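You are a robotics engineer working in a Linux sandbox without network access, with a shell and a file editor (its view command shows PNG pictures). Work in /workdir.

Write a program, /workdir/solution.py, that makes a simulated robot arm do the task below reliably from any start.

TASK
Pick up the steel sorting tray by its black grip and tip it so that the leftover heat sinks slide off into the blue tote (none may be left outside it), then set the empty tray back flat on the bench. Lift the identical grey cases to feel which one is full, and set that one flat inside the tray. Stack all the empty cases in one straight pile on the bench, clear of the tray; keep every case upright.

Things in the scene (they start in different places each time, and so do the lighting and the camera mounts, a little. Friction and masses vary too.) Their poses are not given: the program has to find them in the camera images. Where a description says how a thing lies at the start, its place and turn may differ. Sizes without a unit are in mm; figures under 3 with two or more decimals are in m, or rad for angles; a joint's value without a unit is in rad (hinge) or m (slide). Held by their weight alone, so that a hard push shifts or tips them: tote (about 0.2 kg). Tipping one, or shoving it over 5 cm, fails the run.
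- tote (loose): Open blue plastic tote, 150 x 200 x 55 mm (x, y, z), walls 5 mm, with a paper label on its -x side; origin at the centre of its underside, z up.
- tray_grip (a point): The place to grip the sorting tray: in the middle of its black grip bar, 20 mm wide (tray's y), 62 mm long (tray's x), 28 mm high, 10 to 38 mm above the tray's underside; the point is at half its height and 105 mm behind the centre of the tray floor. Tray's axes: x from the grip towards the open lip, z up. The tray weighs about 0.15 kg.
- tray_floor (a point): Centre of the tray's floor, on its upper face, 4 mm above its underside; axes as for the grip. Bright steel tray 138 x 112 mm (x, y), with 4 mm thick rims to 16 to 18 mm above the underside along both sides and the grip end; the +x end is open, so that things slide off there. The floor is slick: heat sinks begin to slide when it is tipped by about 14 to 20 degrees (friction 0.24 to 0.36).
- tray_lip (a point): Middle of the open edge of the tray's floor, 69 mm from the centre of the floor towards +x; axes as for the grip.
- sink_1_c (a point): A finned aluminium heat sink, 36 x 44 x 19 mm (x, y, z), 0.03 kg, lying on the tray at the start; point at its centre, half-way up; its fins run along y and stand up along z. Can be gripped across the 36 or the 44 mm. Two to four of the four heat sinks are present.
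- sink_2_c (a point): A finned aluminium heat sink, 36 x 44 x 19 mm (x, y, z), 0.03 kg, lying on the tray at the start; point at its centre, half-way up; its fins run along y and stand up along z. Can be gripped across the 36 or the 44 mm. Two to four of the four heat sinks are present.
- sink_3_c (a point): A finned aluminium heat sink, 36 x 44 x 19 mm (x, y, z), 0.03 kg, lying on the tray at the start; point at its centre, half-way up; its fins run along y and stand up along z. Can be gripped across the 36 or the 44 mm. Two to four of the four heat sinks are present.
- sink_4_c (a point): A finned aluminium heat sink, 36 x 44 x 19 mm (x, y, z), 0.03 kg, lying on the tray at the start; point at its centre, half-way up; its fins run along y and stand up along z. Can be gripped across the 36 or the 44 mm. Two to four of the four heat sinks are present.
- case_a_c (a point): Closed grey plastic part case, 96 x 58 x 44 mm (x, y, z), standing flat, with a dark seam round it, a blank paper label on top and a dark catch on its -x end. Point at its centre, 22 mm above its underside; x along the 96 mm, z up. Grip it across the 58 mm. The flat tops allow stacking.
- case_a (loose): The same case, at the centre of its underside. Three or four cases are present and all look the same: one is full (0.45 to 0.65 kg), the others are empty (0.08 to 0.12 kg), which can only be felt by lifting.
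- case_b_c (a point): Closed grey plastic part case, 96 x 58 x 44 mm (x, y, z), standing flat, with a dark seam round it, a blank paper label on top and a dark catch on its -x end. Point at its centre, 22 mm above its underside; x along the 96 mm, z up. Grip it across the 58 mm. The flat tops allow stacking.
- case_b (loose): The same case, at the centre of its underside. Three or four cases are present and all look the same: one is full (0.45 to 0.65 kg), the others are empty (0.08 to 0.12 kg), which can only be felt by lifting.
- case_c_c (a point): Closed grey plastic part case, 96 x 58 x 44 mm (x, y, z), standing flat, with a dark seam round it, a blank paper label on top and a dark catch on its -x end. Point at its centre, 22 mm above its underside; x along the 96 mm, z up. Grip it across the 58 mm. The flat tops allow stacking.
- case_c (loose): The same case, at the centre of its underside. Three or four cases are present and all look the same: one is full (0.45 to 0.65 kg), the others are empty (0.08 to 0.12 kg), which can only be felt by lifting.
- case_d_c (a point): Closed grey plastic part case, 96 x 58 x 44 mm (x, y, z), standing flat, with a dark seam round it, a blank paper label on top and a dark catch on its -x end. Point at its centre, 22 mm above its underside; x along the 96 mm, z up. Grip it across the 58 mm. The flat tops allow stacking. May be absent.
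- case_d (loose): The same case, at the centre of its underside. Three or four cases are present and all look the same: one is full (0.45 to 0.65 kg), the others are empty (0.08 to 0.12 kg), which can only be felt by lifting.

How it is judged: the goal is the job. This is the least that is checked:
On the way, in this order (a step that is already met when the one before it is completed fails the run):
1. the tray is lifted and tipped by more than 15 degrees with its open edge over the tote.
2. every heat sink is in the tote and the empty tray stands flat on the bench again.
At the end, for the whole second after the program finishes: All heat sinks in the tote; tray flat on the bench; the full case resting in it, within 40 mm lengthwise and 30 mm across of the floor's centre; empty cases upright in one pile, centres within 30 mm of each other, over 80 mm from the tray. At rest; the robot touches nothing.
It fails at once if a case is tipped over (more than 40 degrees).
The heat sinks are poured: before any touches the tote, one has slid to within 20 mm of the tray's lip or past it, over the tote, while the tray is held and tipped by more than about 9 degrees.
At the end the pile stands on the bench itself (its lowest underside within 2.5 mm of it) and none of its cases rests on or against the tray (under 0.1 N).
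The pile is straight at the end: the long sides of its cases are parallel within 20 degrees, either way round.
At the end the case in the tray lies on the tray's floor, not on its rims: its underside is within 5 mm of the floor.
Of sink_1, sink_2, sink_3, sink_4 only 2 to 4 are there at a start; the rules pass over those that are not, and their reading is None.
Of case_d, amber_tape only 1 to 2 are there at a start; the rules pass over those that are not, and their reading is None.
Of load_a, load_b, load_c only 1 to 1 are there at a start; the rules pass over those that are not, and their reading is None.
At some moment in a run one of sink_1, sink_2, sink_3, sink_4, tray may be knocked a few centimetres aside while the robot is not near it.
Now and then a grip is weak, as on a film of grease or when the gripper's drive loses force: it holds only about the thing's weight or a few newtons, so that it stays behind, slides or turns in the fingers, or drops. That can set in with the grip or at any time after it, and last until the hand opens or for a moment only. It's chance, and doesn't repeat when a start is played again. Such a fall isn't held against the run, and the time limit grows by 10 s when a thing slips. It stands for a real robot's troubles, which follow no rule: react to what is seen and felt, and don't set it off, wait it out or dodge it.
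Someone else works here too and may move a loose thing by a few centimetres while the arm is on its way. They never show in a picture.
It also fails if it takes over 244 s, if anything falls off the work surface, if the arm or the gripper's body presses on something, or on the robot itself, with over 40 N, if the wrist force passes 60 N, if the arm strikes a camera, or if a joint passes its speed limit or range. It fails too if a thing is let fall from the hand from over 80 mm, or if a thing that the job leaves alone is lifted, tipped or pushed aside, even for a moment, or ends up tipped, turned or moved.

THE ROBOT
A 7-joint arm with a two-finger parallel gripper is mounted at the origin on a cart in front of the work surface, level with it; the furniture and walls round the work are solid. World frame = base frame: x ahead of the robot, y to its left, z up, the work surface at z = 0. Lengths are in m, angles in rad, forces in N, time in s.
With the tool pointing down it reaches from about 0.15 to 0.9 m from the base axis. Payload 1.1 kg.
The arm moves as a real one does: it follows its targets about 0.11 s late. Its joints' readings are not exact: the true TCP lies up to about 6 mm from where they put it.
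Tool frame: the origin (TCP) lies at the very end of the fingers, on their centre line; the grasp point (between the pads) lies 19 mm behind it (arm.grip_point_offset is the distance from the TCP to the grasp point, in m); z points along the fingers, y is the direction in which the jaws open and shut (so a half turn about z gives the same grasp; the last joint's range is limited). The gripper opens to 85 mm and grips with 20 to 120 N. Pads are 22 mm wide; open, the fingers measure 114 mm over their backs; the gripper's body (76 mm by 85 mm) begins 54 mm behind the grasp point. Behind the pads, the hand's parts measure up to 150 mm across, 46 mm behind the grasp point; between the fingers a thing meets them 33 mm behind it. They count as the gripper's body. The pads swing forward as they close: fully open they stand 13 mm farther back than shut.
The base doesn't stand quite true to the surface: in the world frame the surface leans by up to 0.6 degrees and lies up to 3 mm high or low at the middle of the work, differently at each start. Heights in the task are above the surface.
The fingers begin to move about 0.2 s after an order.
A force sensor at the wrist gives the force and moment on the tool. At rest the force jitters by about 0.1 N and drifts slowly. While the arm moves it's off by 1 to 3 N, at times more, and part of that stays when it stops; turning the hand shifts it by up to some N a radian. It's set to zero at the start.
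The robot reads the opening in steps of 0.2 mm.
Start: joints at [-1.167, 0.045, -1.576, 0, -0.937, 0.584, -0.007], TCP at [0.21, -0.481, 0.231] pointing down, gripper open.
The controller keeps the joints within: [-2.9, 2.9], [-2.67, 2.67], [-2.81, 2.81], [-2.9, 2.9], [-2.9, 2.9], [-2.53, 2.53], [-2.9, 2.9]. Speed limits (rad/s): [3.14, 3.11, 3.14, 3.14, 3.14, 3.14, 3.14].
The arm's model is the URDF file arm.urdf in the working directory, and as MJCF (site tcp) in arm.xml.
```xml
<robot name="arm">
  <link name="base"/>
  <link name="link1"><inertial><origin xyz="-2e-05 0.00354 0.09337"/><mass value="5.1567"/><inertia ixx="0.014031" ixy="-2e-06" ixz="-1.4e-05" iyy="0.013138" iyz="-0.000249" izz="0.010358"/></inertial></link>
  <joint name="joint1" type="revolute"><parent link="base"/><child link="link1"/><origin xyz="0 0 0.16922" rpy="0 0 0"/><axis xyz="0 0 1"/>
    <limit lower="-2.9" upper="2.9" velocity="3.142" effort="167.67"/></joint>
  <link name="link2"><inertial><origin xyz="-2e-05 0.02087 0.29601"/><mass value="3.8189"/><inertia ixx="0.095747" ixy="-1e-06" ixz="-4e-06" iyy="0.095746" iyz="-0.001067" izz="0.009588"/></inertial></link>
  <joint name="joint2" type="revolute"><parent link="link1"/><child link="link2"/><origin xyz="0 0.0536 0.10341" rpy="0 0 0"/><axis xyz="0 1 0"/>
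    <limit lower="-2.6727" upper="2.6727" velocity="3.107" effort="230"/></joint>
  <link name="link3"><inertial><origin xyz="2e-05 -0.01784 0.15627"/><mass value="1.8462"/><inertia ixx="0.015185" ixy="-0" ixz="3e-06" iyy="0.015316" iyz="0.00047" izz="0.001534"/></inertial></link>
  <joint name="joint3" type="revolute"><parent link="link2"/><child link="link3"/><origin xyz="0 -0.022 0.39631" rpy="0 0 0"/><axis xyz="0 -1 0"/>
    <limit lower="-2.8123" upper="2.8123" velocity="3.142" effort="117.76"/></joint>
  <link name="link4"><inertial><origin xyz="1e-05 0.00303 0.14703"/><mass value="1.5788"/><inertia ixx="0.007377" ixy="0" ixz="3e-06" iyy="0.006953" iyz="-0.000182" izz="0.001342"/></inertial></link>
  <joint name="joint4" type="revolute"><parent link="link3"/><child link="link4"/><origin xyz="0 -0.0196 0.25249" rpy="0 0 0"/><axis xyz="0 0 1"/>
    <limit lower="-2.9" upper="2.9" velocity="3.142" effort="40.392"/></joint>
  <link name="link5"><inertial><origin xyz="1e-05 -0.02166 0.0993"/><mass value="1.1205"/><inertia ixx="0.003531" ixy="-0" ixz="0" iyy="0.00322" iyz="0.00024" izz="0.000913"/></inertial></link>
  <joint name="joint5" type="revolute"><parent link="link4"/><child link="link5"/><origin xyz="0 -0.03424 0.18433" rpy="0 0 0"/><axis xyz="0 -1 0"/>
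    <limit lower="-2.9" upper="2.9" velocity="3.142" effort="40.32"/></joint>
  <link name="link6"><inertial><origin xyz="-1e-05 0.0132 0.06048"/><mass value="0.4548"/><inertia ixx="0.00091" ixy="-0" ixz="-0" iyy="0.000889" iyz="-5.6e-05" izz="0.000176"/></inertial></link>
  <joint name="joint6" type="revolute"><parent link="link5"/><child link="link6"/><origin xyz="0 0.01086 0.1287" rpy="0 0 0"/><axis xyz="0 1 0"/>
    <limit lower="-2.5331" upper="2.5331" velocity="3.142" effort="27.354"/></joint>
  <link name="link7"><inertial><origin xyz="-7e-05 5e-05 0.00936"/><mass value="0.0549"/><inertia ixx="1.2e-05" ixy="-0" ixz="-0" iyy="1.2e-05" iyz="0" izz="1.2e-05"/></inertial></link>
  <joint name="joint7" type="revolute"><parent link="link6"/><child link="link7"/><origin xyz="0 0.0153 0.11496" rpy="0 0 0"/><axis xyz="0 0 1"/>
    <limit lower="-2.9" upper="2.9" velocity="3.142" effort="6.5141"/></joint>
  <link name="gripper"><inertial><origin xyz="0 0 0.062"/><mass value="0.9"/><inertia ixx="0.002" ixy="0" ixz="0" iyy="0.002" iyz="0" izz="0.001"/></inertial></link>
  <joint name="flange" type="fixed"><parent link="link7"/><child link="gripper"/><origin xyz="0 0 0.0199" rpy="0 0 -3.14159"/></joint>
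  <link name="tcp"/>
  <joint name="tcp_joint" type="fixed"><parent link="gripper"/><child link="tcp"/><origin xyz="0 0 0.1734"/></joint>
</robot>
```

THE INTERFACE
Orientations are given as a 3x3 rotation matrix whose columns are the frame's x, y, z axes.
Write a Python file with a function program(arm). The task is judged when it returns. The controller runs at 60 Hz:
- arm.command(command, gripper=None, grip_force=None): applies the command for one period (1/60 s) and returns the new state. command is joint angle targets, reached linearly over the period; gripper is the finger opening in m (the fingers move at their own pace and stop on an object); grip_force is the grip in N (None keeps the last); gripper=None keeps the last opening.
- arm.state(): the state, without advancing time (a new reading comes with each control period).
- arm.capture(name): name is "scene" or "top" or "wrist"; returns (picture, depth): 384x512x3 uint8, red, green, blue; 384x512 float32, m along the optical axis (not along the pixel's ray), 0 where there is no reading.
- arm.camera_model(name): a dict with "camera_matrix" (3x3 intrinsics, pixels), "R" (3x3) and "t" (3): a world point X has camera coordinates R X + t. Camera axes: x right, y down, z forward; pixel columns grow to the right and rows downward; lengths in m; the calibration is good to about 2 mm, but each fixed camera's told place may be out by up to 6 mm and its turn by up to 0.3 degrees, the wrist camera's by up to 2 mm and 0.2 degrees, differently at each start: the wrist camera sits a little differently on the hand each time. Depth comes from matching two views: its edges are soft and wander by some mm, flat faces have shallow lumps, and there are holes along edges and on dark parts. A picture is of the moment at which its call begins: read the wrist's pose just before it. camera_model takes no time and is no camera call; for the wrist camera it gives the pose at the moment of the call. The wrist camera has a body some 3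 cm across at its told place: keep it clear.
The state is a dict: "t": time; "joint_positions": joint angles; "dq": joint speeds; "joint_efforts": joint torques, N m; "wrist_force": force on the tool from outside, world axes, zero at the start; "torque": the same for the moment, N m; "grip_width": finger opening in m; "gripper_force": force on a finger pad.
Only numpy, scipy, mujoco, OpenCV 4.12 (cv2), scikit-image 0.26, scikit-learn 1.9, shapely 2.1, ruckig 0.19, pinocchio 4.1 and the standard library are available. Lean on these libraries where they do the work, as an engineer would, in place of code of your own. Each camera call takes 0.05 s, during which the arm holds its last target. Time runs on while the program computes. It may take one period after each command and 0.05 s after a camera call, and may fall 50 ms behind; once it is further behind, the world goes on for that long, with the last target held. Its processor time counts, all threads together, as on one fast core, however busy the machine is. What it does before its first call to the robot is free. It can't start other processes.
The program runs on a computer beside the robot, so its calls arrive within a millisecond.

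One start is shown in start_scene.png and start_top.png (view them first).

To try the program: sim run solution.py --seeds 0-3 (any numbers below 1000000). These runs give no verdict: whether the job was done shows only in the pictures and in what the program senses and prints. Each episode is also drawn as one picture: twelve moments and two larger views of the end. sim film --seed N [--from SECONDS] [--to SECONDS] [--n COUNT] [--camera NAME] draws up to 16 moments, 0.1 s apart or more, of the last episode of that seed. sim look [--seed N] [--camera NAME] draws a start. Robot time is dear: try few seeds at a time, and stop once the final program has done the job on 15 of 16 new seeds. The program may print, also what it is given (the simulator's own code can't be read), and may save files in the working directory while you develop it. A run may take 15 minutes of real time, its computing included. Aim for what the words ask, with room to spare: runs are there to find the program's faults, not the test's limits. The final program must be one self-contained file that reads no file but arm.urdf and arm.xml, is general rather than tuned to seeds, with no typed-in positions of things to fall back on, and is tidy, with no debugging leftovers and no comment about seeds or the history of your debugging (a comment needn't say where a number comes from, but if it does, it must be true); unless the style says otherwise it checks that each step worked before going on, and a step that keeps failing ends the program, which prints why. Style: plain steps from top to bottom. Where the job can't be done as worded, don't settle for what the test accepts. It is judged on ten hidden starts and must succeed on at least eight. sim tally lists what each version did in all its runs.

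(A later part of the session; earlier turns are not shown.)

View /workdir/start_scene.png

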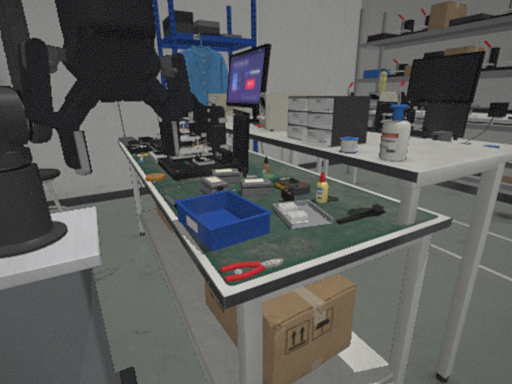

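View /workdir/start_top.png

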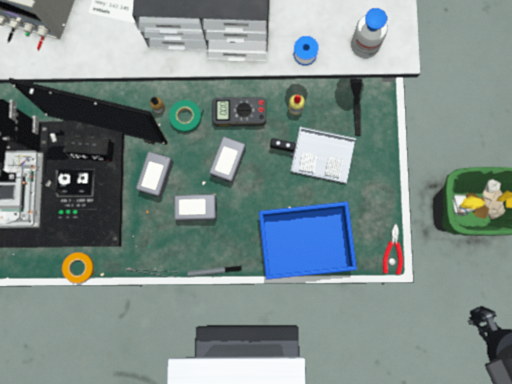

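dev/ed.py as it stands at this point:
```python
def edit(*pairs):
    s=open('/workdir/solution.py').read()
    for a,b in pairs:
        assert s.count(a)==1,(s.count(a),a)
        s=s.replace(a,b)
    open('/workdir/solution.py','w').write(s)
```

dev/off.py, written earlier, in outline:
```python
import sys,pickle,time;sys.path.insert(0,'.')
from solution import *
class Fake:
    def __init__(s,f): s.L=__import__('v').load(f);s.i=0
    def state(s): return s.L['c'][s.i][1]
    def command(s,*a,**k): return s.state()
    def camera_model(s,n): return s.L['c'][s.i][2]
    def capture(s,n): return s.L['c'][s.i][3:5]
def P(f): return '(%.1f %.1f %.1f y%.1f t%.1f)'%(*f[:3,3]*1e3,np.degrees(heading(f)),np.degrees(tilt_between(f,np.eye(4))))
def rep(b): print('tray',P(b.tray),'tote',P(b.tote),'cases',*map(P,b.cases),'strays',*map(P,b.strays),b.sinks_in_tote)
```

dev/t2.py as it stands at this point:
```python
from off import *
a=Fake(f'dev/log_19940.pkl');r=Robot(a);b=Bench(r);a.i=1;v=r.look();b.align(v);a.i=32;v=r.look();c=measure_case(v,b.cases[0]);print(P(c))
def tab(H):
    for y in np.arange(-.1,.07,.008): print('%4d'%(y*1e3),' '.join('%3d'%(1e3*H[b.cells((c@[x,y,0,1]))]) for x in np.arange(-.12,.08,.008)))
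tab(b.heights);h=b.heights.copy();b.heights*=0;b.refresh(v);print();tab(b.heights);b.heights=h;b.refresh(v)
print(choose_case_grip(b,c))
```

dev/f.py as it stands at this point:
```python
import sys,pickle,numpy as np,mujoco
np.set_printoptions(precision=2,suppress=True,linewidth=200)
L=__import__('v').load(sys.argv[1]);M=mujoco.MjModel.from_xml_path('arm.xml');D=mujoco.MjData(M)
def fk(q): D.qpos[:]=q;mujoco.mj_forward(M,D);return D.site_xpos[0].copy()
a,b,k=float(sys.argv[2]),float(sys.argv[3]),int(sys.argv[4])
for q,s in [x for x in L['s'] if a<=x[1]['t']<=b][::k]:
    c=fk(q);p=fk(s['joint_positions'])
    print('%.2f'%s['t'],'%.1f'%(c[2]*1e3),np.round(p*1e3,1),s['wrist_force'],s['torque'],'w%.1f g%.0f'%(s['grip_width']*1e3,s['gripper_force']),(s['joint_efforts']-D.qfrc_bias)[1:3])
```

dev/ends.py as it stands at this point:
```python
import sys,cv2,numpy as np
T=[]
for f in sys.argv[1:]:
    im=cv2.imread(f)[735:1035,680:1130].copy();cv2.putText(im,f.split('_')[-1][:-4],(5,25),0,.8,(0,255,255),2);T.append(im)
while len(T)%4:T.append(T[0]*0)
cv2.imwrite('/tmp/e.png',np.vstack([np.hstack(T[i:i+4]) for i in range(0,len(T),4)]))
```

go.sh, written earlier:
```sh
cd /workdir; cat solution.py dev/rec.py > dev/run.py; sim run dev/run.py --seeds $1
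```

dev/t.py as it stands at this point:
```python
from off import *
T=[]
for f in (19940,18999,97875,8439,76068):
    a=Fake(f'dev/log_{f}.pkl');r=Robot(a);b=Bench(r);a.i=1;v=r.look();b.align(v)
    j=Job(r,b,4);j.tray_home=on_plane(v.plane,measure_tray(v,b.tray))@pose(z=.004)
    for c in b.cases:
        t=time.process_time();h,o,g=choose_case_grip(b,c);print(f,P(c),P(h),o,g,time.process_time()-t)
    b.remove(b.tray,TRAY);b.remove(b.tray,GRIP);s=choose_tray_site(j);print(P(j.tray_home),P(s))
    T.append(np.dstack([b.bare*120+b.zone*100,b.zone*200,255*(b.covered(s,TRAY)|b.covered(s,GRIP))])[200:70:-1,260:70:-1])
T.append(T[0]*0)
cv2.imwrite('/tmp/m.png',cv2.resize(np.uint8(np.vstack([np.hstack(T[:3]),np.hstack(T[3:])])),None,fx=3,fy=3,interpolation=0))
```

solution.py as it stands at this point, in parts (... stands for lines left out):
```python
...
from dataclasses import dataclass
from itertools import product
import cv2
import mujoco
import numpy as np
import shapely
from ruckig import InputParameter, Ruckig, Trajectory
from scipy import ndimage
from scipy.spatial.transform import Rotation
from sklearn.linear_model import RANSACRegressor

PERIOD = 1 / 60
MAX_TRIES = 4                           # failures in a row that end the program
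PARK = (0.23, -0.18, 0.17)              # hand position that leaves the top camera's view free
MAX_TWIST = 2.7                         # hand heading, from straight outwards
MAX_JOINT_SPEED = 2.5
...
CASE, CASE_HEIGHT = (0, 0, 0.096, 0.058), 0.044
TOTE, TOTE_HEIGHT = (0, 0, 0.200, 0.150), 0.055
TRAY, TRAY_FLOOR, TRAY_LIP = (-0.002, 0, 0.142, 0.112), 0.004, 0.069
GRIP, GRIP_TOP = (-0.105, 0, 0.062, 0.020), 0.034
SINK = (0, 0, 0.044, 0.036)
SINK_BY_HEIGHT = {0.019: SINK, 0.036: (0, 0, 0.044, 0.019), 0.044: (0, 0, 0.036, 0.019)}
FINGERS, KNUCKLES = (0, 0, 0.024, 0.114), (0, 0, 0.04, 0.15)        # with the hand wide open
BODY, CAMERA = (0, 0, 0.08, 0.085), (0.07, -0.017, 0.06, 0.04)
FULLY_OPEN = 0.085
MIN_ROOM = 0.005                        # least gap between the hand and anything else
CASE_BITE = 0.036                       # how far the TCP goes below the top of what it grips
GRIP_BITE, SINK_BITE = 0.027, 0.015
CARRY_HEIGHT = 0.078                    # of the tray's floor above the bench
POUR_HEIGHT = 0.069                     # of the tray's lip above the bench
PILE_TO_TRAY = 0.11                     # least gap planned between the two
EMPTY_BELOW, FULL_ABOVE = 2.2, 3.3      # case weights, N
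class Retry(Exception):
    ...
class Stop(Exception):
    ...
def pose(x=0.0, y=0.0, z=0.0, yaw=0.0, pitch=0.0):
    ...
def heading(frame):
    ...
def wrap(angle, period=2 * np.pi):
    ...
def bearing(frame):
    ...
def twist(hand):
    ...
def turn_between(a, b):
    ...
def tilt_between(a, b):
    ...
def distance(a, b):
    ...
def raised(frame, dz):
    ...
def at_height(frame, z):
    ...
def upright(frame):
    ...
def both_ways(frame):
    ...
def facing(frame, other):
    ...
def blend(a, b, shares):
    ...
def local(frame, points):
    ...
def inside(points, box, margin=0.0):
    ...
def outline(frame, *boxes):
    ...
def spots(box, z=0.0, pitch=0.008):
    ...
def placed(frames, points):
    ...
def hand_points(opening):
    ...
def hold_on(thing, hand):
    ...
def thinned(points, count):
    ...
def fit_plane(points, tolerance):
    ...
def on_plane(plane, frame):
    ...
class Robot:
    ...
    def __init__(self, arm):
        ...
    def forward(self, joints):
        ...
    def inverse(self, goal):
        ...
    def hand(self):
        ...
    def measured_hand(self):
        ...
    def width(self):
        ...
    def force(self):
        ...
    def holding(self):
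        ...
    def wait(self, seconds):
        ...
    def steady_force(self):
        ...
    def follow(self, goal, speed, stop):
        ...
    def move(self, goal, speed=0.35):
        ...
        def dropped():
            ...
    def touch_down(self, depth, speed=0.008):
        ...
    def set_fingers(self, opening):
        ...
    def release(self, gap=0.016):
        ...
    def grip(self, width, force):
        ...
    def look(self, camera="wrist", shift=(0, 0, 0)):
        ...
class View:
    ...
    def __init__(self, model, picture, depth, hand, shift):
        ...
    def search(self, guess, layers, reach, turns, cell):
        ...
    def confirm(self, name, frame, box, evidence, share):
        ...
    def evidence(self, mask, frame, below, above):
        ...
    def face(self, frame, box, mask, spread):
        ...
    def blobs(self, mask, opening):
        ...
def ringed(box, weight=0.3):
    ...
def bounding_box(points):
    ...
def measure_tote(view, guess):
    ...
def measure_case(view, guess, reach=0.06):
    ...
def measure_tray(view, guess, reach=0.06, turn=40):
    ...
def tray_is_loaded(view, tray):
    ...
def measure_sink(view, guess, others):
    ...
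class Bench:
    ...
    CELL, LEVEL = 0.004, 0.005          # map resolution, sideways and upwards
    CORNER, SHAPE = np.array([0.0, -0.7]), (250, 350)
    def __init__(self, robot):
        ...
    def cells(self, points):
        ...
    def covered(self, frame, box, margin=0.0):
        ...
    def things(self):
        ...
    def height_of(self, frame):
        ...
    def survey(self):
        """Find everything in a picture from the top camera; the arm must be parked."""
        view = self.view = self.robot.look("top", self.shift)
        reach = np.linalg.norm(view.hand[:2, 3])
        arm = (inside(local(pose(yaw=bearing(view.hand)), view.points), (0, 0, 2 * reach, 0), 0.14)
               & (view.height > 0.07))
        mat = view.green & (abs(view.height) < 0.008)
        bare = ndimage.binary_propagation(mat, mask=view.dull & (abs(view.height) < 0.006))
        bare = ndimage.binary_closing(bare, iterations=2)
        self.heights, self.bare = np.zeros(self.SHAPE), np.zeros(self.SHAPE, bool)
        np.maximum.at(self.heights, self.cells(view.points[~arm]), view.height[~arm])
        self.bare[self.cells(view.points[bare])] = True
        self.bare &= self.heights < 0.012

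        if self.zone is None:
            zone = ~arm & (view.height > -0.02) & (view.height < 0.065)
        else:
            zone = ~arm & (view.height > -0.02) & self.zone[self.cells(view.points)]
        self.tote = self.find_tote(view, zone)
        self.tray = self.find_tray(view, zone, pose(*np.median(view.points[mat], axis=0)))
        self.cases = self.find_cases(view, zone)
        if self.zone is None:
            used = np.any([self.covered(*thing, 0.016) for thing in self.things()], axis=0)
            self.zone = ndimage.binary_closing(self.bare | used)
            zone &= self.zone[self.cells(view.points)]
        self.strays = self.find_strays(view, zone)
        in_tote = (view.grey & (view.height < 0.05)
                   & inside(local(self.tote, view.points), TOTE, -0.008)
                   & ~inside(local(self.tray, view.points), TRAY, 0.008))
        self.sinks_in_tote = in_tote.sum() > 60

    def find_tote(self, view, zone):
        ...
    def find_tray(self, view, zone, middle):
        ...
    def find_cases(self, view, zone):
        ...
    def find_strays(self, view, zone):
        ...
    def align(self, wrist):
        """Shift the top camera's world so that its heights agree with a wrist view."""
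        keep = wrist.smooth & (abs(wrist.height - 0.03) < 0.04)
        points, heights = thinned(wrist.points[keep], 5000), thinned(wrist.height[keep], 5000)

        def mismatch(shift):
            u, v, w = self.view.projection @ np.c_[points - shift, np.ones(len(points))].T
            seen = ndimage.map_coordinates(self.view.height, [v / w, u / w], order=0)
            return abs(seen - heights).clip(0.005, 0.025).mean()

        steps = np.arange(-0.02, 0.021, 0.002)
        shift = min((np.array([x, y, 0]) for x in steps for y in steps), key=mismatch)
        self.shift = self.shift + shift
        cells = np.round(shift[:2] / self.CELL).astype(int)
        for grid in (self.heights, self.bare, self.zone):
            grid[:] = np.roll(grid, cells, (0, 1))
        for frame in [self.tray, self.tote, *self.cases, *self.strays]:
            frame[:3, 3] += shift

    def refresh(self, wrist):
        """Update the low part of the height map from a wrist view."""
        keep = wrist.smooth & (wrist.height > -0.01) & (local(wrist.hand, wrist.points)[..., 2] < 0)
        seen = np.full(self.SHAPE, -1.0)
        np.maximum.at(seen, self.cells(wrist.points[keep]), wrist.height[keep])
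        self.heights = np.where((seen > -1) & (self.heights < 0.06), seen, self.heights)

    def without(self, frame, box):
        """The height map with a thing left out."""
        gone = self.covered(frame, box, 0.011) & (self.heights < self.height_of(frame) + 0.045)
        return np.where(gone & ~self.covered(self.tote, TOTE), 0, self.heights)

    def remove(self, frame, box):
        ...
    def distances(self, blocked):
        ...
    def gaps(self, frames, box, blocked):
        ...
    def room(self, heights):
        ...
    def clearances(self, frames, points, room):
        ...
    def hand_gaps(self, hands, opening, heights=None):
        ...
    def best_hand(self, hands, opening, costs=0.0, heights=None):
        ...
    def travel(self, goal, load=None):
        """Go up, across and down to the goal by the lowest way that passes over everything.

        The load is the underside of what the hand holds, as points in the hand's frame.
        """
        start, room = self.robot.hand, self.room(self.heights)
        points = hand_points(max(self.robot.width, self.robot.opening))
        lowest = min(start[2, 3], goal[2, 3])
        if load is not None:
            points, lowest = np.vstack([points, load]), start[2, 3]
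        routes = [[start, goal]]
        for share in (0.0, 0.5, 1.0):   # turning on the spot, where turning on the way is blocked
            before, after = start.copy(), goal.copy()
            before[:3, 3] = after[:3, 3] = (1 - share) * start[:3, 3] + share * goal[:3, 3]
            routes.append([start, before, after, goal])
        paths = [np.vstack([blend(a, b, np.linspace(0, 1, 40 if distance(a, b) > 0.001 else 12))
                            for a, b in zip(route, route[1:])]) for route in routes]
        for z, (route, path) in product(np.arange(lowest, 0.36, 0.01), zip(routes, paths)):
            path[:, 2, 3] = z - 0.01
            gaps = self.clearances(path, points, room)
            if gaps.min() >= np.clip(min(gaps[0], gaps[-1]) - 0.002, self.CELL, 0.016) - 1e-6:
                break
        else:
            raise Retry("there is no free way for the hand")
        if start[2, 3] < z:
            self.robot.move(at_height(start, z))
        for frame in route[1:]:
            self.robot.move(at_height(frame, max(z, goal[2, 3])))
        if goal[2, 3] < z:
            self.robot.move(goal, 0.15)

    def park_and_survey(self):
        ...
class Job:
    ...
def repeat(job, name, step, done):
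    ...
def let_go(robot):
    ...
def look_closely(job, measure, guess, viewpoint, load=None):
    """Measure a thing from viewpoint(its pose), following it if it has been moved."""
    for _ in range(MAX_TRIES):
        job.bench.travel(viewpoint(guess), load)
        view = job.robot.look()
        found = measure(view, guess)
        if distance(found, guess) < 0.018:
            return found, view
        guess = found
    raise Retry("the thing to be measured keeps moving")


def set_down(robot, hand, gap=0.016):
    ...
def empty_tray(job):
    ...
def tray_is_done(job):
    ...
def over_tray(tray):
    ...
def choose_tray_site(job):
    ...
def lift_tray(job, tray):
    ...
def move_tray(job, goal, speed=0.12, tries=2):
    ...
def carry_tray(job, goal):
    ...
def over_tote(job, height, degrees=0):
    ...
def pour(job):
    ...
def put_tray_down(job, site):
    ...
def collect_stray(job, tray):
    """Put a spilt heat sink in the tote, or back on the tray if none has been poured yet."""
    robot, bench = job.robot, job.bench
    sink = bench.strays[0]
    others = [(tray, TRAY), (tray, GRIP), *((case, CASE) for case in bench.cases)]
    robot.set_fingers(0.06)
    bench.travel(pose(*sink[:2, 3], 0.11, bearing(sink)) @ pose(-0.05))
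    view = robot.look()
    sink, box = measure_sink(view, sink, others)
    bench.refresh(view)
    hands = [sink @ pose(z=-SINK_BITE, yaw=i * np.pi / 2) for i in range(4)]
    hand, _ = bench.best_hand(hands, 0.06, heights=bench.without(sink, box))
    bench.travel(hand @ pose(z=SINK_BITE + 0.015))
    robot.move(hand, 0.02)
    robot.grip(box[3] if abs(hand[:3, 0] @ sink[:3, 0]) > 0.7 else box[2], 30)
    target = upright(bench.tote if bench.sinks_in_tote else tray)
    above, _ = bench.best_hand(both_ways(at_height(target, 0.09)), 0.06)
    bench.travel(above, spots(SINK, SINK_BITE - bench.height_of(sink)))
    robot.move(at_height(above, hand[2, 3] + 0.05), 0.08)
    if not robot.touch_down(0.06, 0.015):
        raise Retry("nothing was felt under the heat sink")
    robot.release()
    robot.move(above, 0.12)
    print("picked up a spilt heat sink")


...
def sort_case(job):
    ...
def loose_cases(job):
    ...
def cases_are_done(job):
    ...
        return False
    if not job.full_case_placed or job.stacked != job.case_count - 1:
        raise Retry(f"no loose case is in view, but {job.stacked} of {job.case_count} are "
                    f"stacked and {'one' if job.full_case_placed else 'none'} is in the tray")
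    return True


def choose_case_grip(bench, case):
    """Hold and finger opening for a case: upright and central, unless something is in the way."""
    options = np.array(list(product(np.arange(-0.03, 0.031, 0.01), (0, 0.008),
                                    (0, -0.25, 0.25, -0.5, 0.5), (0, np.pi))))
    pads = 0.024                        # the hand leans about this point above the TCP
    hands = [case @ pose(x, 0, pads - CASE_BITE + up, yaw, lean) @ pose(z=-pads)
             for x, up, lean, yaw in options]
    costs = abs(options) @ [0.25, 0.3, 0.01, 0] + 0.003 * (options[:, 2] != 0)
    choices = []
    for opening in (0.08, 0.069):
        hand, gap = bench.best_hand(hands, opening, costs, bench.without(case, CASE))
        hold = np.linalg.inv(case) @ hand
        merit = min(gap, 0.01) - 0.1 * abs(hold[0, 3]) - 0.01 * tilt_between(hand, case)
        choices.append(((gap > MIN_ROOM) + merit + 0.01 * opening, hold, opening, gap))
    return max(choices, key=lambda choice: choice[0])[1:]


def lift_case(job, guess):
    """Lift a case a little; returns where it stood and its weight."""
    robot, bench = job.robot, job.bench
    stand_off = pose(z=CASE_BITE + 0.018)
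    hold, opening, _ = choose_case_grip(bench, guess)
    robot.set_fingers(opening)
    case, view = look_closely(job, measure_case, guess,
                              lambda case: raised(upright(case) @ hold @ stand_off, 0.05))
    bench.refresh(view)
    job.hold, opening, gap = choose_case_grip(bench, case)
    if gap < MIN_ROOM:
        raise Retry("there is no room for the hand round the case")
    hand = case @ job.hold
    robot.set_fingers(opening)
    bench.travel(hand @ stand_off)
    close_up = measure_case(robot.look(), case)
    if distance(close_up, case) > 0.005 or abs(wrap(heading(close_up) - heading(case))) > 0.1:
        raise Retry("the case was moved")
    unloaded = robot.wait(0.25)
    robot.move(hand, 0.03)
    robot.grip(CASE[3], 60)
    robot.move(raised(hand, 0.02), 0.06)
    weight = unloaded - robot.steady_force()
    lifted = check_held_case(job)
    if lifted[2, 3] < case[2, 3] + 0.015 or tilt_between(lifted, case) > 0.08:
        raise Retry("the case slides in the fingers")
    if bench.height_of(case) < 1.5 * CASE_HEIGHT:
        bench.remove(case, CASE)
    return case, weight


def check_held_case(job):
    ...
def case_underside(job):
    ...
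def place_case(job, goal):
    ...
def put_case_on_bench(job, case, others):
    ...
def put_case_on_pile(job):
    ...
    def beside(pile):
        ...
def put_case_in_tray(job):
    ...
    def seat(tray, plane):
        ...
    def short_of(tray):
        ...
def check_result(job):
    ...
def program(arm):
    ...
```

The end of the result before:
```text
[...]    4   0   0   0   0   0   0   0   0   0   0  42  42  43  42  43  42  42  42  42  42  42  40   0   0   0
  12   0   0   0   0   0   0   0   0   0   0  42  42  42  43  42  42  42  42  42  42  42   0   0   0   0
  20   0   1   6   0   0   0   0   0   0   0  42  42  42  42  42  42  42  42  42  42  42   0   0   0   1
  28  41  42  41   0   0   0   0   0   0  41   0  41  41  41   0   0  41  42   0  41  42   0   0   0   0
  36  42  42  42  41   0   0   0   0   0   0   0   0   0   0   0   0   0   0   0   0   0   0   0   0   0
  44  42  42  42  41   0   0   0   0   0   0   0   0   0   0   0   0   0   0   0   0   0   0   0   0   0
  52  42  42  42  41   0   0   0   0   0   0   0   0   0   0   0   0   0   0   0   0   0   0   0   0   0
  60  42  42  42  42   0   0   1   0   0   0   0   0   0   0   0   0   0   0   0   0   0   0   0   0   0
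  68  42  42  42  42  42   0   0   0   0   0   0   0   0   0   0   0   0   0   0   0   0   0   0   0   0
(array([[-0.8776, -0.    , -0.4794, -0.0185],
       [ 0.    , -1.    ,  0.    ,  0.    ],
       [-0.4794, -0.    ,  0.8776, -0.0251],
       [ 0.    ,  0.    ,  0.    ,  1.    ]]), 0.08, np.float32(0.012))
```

```bash
cd /workdir/dev; python3 - <<'E'
from ed import edit
edit(
("bare = ndimage.binary_closing(bare, iterations=2)","bare = cv2.medianBlur(np.uint8(bare), 3) > 0"),
("self.zone = ndimage.binary_closing(self.bare | used)","self.zone = remove_small_holes(self.bare | used, max_size=20)"),
("from sklearn","from skimage.morphology import remove_small_holes\nfrom sklearn"),
("        self.bare &= self.heights < 0.012\n","        self.bare = remove_small_holes(self.bare, max_size=6) & (self.heights < 0.014)\n"),
("""        self.shift = self.shift + shift
""","""        shift[2] = (wrist.plane - self.view.plane) @ [*wrist.hand[:2, 3], 1]
        self.shift = self.shift + shift
        self.view.plane[2] += shift[2]
"""),
("def without(self, frame, box):","def without(self, frame, box, margin=0.016):"),
("gone = self.covered(frame, box, 0.011) & (self.heights < self.height_of(frame) + 0.045)","gone = self.covered(frame, box, margin) & (self.heights < self.height_of(frame) + 0.045)"),
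("""        lowest = min(start[2, 3], goal[2, 3])
""","""        if self.clearances([goal], points, room)[0] == 0:
            raise Retry("there is no room for the hand where it has to go")
        lowest = min(start[2, 3], goal[2, 3])
"""),
("""        job.bench.travel(viewpoint(guess), load)
""","""        lifts = np.arange(0, 0.2, 0.02)
        hand = viewpoint(guess)
        hand, _ = job.bench.best_hand([raised(hand, lift) for lift in lifts], 0.08, lifts)
        job.bench.travel(hand, load)
"""),
("def choose_case_grip(bench, case):","def choose_case_grip(bench, case, heights):"),
("""    options = np.array(list(product(np.arange(-0.03, 0.031, 0.01), (0, 0.008),
                                    (0, -0.25, 0.25, -0.5, 0.5), (0, np.pi))))
""","""    options = np.array(list(product((0, 0.01, 0.02, 0.03), (0, 0.008), (0, 0.25, 0.45, 0.6),
                                    (0, np.pi), (0, np.pi))))
"""),
("""    hands = [case @ pose(x, 0, pads - CASE_BITE + up, yaw, lean) @ pose(z=-pads)
             for x, up, lean, yaw in options]
    costs = abs(options) @ [0.25, 0.3, 0.01, 0] +""","""    hands = [case @ pose(yaw=end) @ pose(x, 0, pads - CASE_BITE + up, pitch=lean)
             @ pose(z=-pads, yaw=yaw) for x, up, lean, end, yaw in options]
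    costs = options @ [0.25, 0.3, 0.01, 0, 0] +"""),
("costs, bench.without(case, CASE))","costs, heights)"),
("choose_case_grip(bench, guess)","choose_case_grip(bench, guess, bench.without(guess, CASE, 0.022))"),
("gap = choose_case_grip(bench, case)","gap = choose_case_grip(bench, case, bench.without(case, CASE, 0.012))"),
("bench.without(sink, box))","bench.without(sink, box, 0.006))"),
)
E
cd ..; sed -i 's/choose_case_grip(b,c)/choose_case_grip(b,c,b.without(c,CASE,.022))/' dev/t.py; python3 dev/t.py | head -5; sh dev/go.sh 2;  sh dev/go.sh 6-8
```

View /tmp/m.png

```text
19940 (612.4 149.9 42.0 y95.7 t0.0) (-19.6 0.0 -33.6 y180.0 t25.8) 0.08 0.014387601 0.12904859899999988
19940 (447.3 173.5 42.5 y13.1 t0.0) (0.0 0.0 -36.0 y0.0 t0.0) 0.08 0.044000003 0.10203099800000004
19940 (550.8 28.1 40.3 y167.5 t0.0) (0.0 0.0 -36.0 y180.0 t0.0) 0.069 0.008 0.10396583999999987
19940 (499.4 -50.6 40.3 y167.8 t0.0) (0.0 0.0 -36.0 y180.0 t0.0) 0.069 0.008 0.10356288000000013
(620.9 -158.9 1.4 y-107.0 t0.7) (602.6 -184.7 1.5 y-95.5 t0.7)
seed 2: ran (124.57 s, 5.14 s of it while the program computed)
  peaks (forces smoothed over 0.04 s; joint_speed as a share of its limit): {'wrist_N': 21.24, 'joint_speed': 0.64}; upsets: ['tote was moved 19 mm at 1.9 s', 'tray knocked at 55.1 s']
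  printed:
    [33.9 #24] the empty tray is back on the bench, leaning 9.1 degrees
    [44.7 #28] the case weighs 4.8 N
    [57.1 #32] sorting the cases: the move would pass a joint limit
    [69.2 #36] the case weighs 1.0 N
    [87.4 #43] the case weighs 1.0 N
    [109.0 #50] the case weighs 1.2 N
    [122.7 #54] done: 3 empty cases are stacked 175 mm from the tray
    [123.3 #-1] dev/log_19940.pkl
seed 2 drawn, picture: /workdir/pics/film_9_2.png
1 run
seed 6: ran (129.03 s, 4.9 s of it while the program computed)
  peaks (forces smoothed over 0.04 s; joint_speed as a share of its limit): {'wrist_N': 20.46, 'joint_speed': 0.46}; upsets: ['sink_3 knocked at 18.0 s']
  printed:
    [33.1 #22] the empty tray is back on the bench, leaning 9.2 degrees
    [43.7 #26] the case weighs 1.3 N
    [61.2 #33] the case weighs 1.2 N
    [79.7 #40] the case weighs 0.9 N
    [99.1 #47] sorting the cases: the case slides in the fingers
    [115.4 #51] the case weighs 5.6 N
    [127.2 #55] done: 3 empty cases are stacked 205 mm from the tray
    [127.7 #-1] dev/log_9316.pkl
seed 7: ran (153.97 s, 5.82 s of it while the program computed)
  peaks (forces smoothed over 0.04 s; joint_speed as a share of its limit): {'wrist_N': 21.96, 'joint_speed': 0.66}; upsets: ['sink_2 knocked at 27.1 s']
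  printed:
    [34.2 #24] the empty tray is back on the bench, leaning 9.1 degrees
    [44.7 #28] the case weighs 1.0 N
    [62.0 #35] the case weighs 1.1 N
    [82.1 #42] the case weighs 1.4 N
    [100.4 #49] the case weighs 1.2 N
    [119.4 #56] the case weighs 1.3 N
    [140.7 #63] the case weighs 4.7 N
    [152.1 #67] done: 3 empty cases are stacked 230 mm from the tray
    [152.7 #-1] dev/log_36277.pkl
seed 8: ran (150.56 s, 5.62 s of it while the program computed)
  peaks (forces smoothed over 0.04 s; joint_speed as a share of its limit): {'wrist_N': 21.82, 'joint_speed': 0.67}; upsets: ['tote was moved 16 mm at 4.0 s', 'tray knocked at 35.7 s']
  printed:
    [34.9 #25] the empty tray is back on the bench, leaning 9.0 degrees
    [45.5 #29] the case weighs 0.8 N
    [59.7 #34] sorting the cases: there is no room for the hand round the case
    [73.3 #38] the case weighs 5.7 N
    [93.0 #45] the case weighs 5.6 N
    [113.2 #52] the case weighs 1.0 N
    [134.7 #59] the case weighs 1.2 N
    [148.6 #63] done: 3 empty cases are stacked 206 mm from the tray
    [149.3 #-1] dev/log_36215.pkl
seed 6 drawn, picture: /workdir/pics/film_12_6.png
seed 7 drawn, picture: /workdir/pics/film_12_7.png
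seed 8 drawn, picture: /workdir/pics/film_12_8.png
3 run
```

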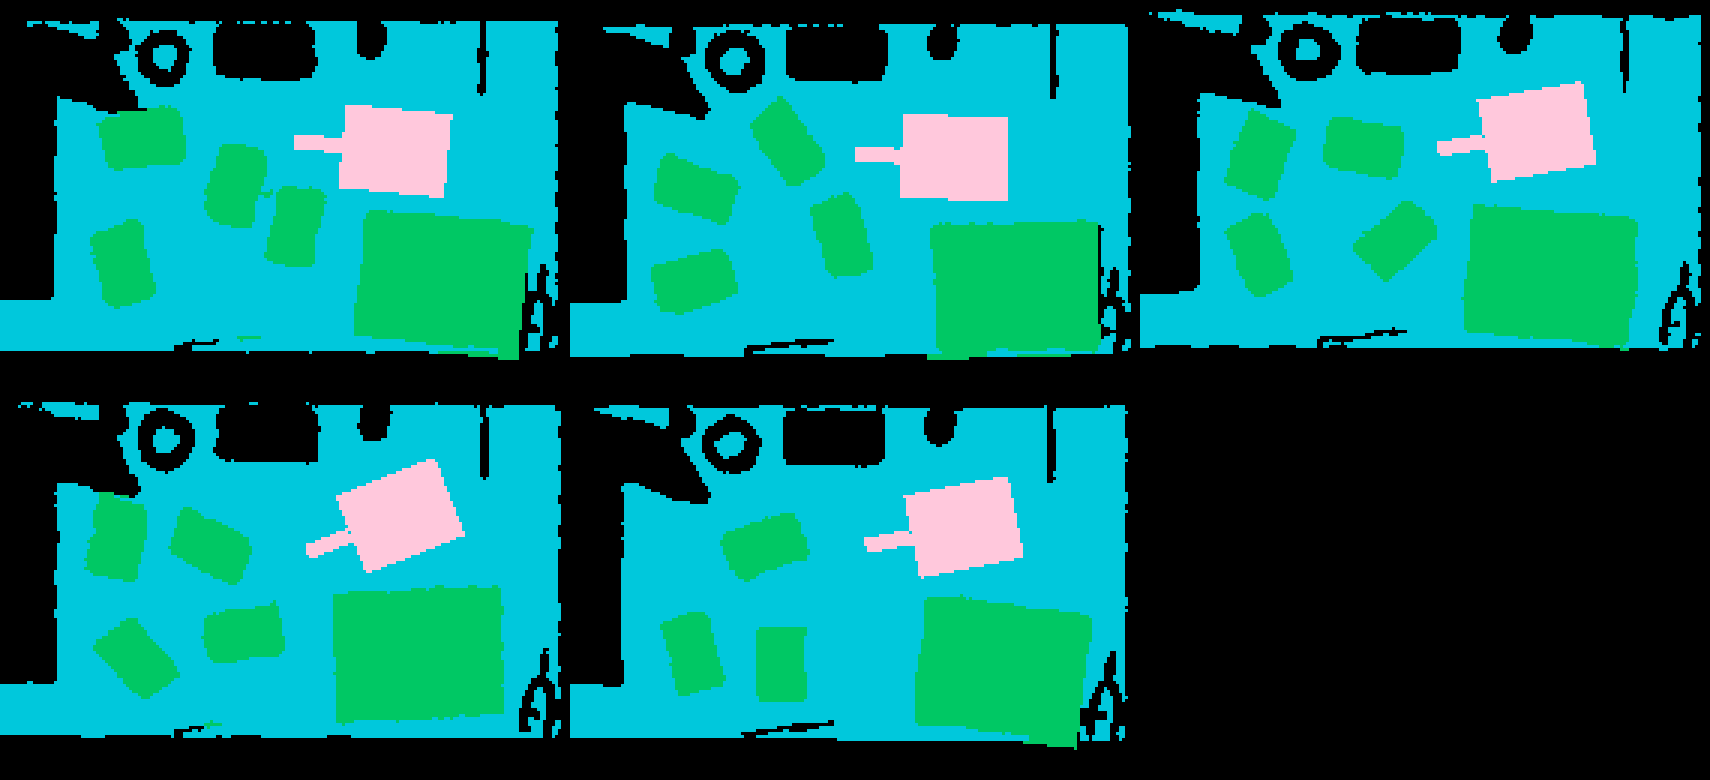

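```bash
cd /workdir; cat > dev/t2.py <<'E'
from off import *
a=Fake(f'dev/log_19940.pkl')
for q,s in [x for x in a.L['s'] if 55.5<x[1]['t']<57.3][::8]: print(round(s['t'],2),q,s['dq'].round(1))
T=[]
for f,tops in ((36277,(32,39,46,53)),(36215,(33,35,42))):
  a=Fake(f'dev/log_{f}.pkl');r=Robot(a);b=Bench(r);a.i=1;v=r.look();b.align(v);print(f,b.shift)
  for k in tops:
    a.i=k;b.survey();rep(b);a.i=k+1;v=r.look();c=measure_case(v,min(b.cases,key=lambda c:distance(c,v.hand)));b.refresh(v);r.target=a.state()['joint_positions']
    H=b.without(c,CASE,.012);h,o,g=choose_case_grip(b,c,H);print(k,P(c),P(h),o,g)
    T.append(np.dstack([(H>.014)*120,(H*2500).clip(0,255),150*(b.covered(c,CASE)|b.covered(c,(0,0,.024,.099)))])[190:80:-1,245:135:-1])
T.append(T[0]*0)
cv2.imwrite('/tmp/m.png',cv2.resize(np.uint8(np.vstack([np.hstack(T[:4]),np.hstack(T[4:])])),None,fx=4,fy=4,interpolation=0))
a=Fake(f'dev/log_8439.pkl');r=Robot(a);b=Bench(r);a.i=1;v=r.look();b.align(v);home=on_plane(v.plane,measure_tray(v,b.tray))@pose(z=.004);b.remove(b.tray,TRAY);b.remove(b.tray,GRIP)
sites=np.array([home@pose(0,y) for y in np.arange(-.05,.01,.01)])
print(b.gaps(sites,TRAY,~b.bare),b.gaps(sites,GRIP,~b.bare),b.gaps(sites,TRAY,~b.zone),b.hand_gaps(sites @ pose(GRIP[0], 0, GRIP_TOP - GRIP_BITE), 0.05),b.hand_gaps(sites @ pose(z=CASE_HEIGHT - CASE_BITE), 0.075),sep='\n')
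E
python3 dev/t2.py; python3 dev/f.py dev/log_9316.pkl 96.5 103 10; python3 dev/ends.py pics/film_9_2.png pics/film_12_*
```

View /tmp/m.png

View /tmp/e.png

```text
55.51 [-0.5991 -0.4557 -2.1481  0.0013 -0.9012  0.5487 -1.5078] [-0.4 -0.9 -0.4 -0.  -0.2  0.2  0.1]
55.64 [-0.647  -0.5321 -2.1768  0.0005 -0.9248  0.5723 -1.5093] [-0.4 -0.6 -0.2 -0.  -0.2  0.2  0. ]
55.77 [-0.6729 -0.5689 -2.1891  0.0001 -0.937   0.5844 -1.5127] [-0.2 -0.3 -0.1 -0.  -0.1  0.1 -0. ]
55.91 [-0.6775 -0.5751 -2.1911  0.     -0.9391  0.5865 -1.5134] [-0.1 -0.1 -0.   0.  -0.   0.  -0. ]
56.04 [-0.6775 -0.5751 -2.1911 -0.     -0.9391  0.5865 -1.5134] [ 0. -0. -0.  0. -0.  0. -0.]
56.56 [-0.6775 -0.5751 -2.1911 -0.     -0.9391  0.5865 -1.5134] [-0. -0.  0.  0.  0. -0. -0.]
56.77 [-0.6684 -0.573  -2.1905 -0.0018 -0.9384  0.5859 -1.4952] [ 0.  -0.   0.   0.  -0.   0.   0.1]
56.9 [-0.6109 -0.5567 -2.1851 -0.0134 -0.9342  0.5816 -1.3781] [ 0.3  0.1  0.  -0.1  0.  -0.   0.7]
57.03 [-0.4986 -0.5083 -2.1646 -0.0352 -0.927   0.5744 -1.1394] [ 0.8  0.3  0.1 -0.2  0.  -0.1  1.5]
57.17 [-0.4295 -0.4652 -2.1434 -0.0469 -0.9235  0.5709 -0.9821] [ 0.7  0.4  0.2 -0.1  0.1 -0.1  1.2]
36277 [-0.01   -0.     -0.0028]
tray (594.5 -171.3 6.9 y-72.0 t0.0) tote (408.0 -148.6 51.5 y86.2 t1.0) cases (392.3 188.9 43.3 y74.4 t0.0) (434.8 51.8 41.7 y161.3 t0.0) (570.8 52.9 42.9 y-6.1 t0.0) (581.9 174.7 43.6 y0.1 t0.0) strays True
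32 (441.4 52.8 43.1 y162.3 t0.4) (0.0 0.0 -36.0 y180.0 t0.0) 0.08 0.044000003
tray (597.2 -172.4 7.3 y-72.0 t0.0) tote (408.0 -148.6 51.5 y86.2 t1.0) cases (394.7 186.3 87.4 y74.6 t0.0) (580.6 174.2 43.6 y0.5 t0.0) (571.2 53.1 42.4 y-5.9 t0.0) strays True
39 (587.6 176.3 43.6 y1.5 t0.3) (10.4 0.0 -33.6 y-0.0 t25.8) 0.08 0.016
tray (594.3 -172.4 7.0 y-72.0 t0.0) tote (408.0 -148.6 51.5 y86.2 t1.0) cases (394.4 185.1 86.5 y73.2 t0.0) (535.6 176.6 44.6 y0.1 t0.0) (568.9 53.1 41.9 y177.3 t0.0) strays True
46 (545.6 178.6 44.1 y1.1 t0.2) (-20.0 -0.0 -36.0 y-0.0 t0.0) 0.08 0.024
tray (594.5 -172.2 7.7 y-72.0 t0.0) tote (408.0 -148.6 51.5 y86.2 t1.0) cases (394.2 185.3 87.6 y72.5 t0.0) (535.7 176.1 43.4 y0.4 t0.0) (569.2 52.3 43.4 y-4.2 t0.0) strays True
53 (543.6 178.1 44.1 y1.4 t0.2) (-10.0 -0.0 -36.0 y-0.0 t0.0) 0.08 0.016
36215 [-0.01    0.006  -0.0067]
tray (596.9 -143.8 7.1 y-90.0 t0.0) tote (444.4 -176.3 54.0 y86.6 t0.2) cases (449.0 206.2 40.7 y139.9 t0.0) (431.9 51.5 40.1 y17.5 t0.0) (585.5 164.6 40.4 y109.1 t0.0) (584.3 45.2 41.3 y12.8 t0.0) strays True
33 (593.4 163.1 41.6 y108.1 t1.2) (-0.0 -0.0 -36.0 y180.0 t0.0) 0.08 0.0
tray (597.8 -142.6 8.0 y-90.0 t0.0) tote (444.4 -176.3 54.0 y86.6 t0.2) cases (583.5 164.9 40.4 y109.5 t0.0) (431.0 52.1 39.5 y20.1 t0.0) (449.3 206.1 39.3 y139.1 t0.0) (583.3 44.1 42.4 y13.5 t0.0) strays True
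35 (592.7 162.9 41.0 y108.5 t0.8) (16.4 0.0 -23.8 y180.0 t34.4) 0.069 0.008
tray (597.1 -144.5 7.1 y-90.0 t0.0) tote (444.4 -176.3 54.0 y86.6 t0.2) cases (448.8 205.4 39.9 y139.4 t0.0) (433.1 51.2 41.1 y19.8 t0.0) (558.9 180.9 40.0 y167.9 t0.0) strays (587.7 48.3 40.4 y13.3 t0.0) True
42 (564.8 179.6 40.6 y168.9 t0.7) (-0.0 -0.0 -36.0 y-0.0 t0.0) 0.08 0.036000002
[0.     0.004  0.016  0.024  0.036  0.0376]
[0.0392 0.0488 0.0599 0.0696 0.0696 0.0695]
[0.0464 0.0464 0.0439 0.0448 0.044  0.0376]
[0.0144 0.0256 0.0344 0.0464 0.0512 0.0408]
[0.012  0.0232 0.032  0.0432 0.0352 0.0264]
96.50 8.9 [573.8  47.4   8.6] [-0.43  0.22  0.09] [ 0.    0.   -0.02] w80.0 g0 [ 9.26 -4.76]
96.67 8.9 [573.8  47.4   8.6] [-0.34  0.35 -0.3 ] [ 0.01 -0.   -0.02] w69.7 g0 [ 8.57 -4.57]
96.83 9.1 [574.   47.4   8.8] [-2.26  0.53 10.45] [0.32 0.37 0.01] w57.8 g25 [ 7.65 -4.39]
97.00 9.4 [573.9  47.4   8.6] [-0.23  0.3  -1.43] [ 0.09 -0.04 -0.04] w57.8 g16 [ 5.41 -3.93]
97.17 9.4 [573.9  47.4   8.6] [-0.37  0.15 -0.81] [ 0.09  0.01 -0.04] w58.0 g7 [ 3.53 -3.45]
97.33 9.4 [573.9  47.4   8.6] [-0.4   0.19 -0.69] [ 0.09  0.01 -0.04] w58.0 g7 [ 1.42 -2.95]
97.50 9.4 [573.9  47.4   8.6] [-0.4   0.21 -0.67] [ 0.09  0.01 -0.04] w58.0 g7 [-0.69 -2.45]
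97.67 9.4 [573.9  47.4   8.6] [-0.47  0.27 -0.89] [ 0.08  0.01 -0.04] w58.0 g7 [-2.8  -1.97]
97.83 9.5 [573.9  47.4   8.6] [-0.4   0.18 -0.78] [ 0.08  0.01 -0.04] w58.0 g7 [-5.03 -1.45]
98.00 15.8 [573.5  47.4   9.3] [ 0.62  0.06 -1.08] [ 0.09 -0.05 -0.04] w58.0 g6 [-17.1    3.68]
98.17 25.6 [571.7  47.2  17.8] [-0.72 -0.2  -0.31] [ 0.02  0.02 -0.04] w58.0 g5 [-11.78   6.88]
98.33 28.9 [574.   47.4  27.9] [-0.72 -0.55 -0.45] [-0.03  0.01 -0.03] w57.8 g6 [-6.12  4.47]
98.50 28.9 [574.2  47.4  29.1] [-0.08  0.43 -0.53] [ 0.05 -0.09 -0.03] w57.8 g7 [-7.72  5.62]
98.67 28.9 [574.1  47.4  29.1] [ 0.04  0.16 -0.37] [ 0.05 -0.09 -0.04] w57.8 g7 [-6.15  5.7 ]
98.83 28.9 [574.   47.3  29.2] [-0.13  0.31 -0.61] [ 0.05 -0.06 -0.03] w57.8 g7 [-4.83  5.71]
99.00 28.9 [574.   47.4  29.2] [-0.1   0.4  -0.61] [ 0.04 -0.06 -0.03] w57.8 g7 [-3.53  5.76]
99.22 28.9 [574.   47.4  29.2] [-0.15  0.39 -0.66] [ 0.04 -0.04 -0.03] w57.8 g7 [-1.83  5.8 ]
99.38 28.9 [573.9  47.4  29.2] [-0.17  0.31 -0.66] [ 0.03 -0.04 -0.03] w57.8 g7 [-0.53  5.81]
99.55 28.9 [573.9  47.4  29.2] [-0.21  0.31 -0.68] [ 0.05 -0.04 -0.03] w57.8 g7 [0.77 5.83]
99.72 28.9 [573.9  47.4  29.2] [-0.14  0.34 -0.61] [ 0.04 -0.04 -0.03] w57.8 g7 [2.07 5.85]
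99.88 27.2 [573.9  47.4  29.2] [-0.16  0.25 -0.72] [ 0.04 -0.04 -0.03] w57.8 g7 [9.52 4.5 ]
100.05 24.7 [573.5  47.3  28.1] [-0.47  0.39  0.52] [ 0.06 -0.02 -0.03] w57.8 g7 [12.44  0.62]
100.22 22.2 [574.5  47.4  25.5] [-1.01  0.85  0.91] [ 0.06  0.07 -0.04] w57.8 g8 [11.17 -4.92]
100.38 19.7 [575.2  47.5  22.5] [-0.2   0.32  0.91] [ 0.09 -0.01 -0.04] w57.8 g7 [11.57 -5.86]
100.55 17.2 [574.3  47.4  19. ] [-0.17  0.98  1.07] [ 0.12  0.   -0.04] w58.0 g7 [11.39 -5.5 ]
100.72 14.7 [574.   47.4  16.2] [-0.82  0.43  0.6 ] [ 0.15  0.01 -0.04] w58.0 g7 [11.49 -5.57]
100.88 12.2 [573.9  47.4  13.6] [-0.37  0.81  0.88] [ 0.18  0.01 -0.05] w58.0 g7 [11.51 -5.59]
101.05 9.7 [573.9  47.4  11.1] [-0.3   0.85  1.03] [ 0.21  0.02 -0.04] w58.0 g7 [11.51 -5.58]
101.22 7.2 [573.9  47.4   8.6] [-1.1   0.43  0.42] [ 0.22  0.02 -0.05] w58.0 g7 [11.5  -5.59]
101.38 4.7 [573.9  47.4   6.1] [-0.61  0.96  0.69] [ 0.25  0.02 -0.04] w58.0 g7 [11.5  -5.58]
101.55 2.2 [573.9  47.3   3.6] [-0.03  1.76  0.37] [ 0.39  0.03 -0.03] w58.0 g7 [11.52 -5.58]
101.72 0.0 [573.9  47.3   1.1] [-0.25  2.31  0.67] [ 0.41  0.02 -0.02] w58.0 g7 [11.13 -5.52]
101.88 0.0 [573.8  47.3  -0.1] [-0.65  1.95  0.72] [ 0.41  0.04 -0.03] w58.0 g7 [10.8  -5.39]
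102.05 0.0 [573.8  47.3  -0.1] [-0.66  1.84  0.53] [ 0.41  0.04 -0.02] w58.0 g7 [10.24 -5.29]
102.22 0.0 [573.8  47.3  -0.1] [-0.63  1.92  0.35] [ 0.4   0.04 -0.03] w58.0 g7 [ 9.89 -5.22]
102.38 0.0 [573.8  47.3  -0.1] [-0.71  1.95  0.48] [ 0.41  0.04 -0.01] w58.0 g7 [ 9.56 -5.14]
102.55 0.0 [573.8  47.3  -0.1] [-0.58  1.86  0.25] [ 0.41  0.03 -0.01] w58.0 g7 [ 9.23 -5.07]
102.72 0.0 [573.8  47.   -0.1] [-0.44  0.16  0.04] [ 0.01  0.   -0.01] w75.9 g0 [ 8.89 -4.98]
102.88 0.0 [573.8  47.   -0.1] [-0.52  0.22  0.09] [ 0.   -0.   -0.02] w75.9 g0 [ 8.54 -4.9 ]
```

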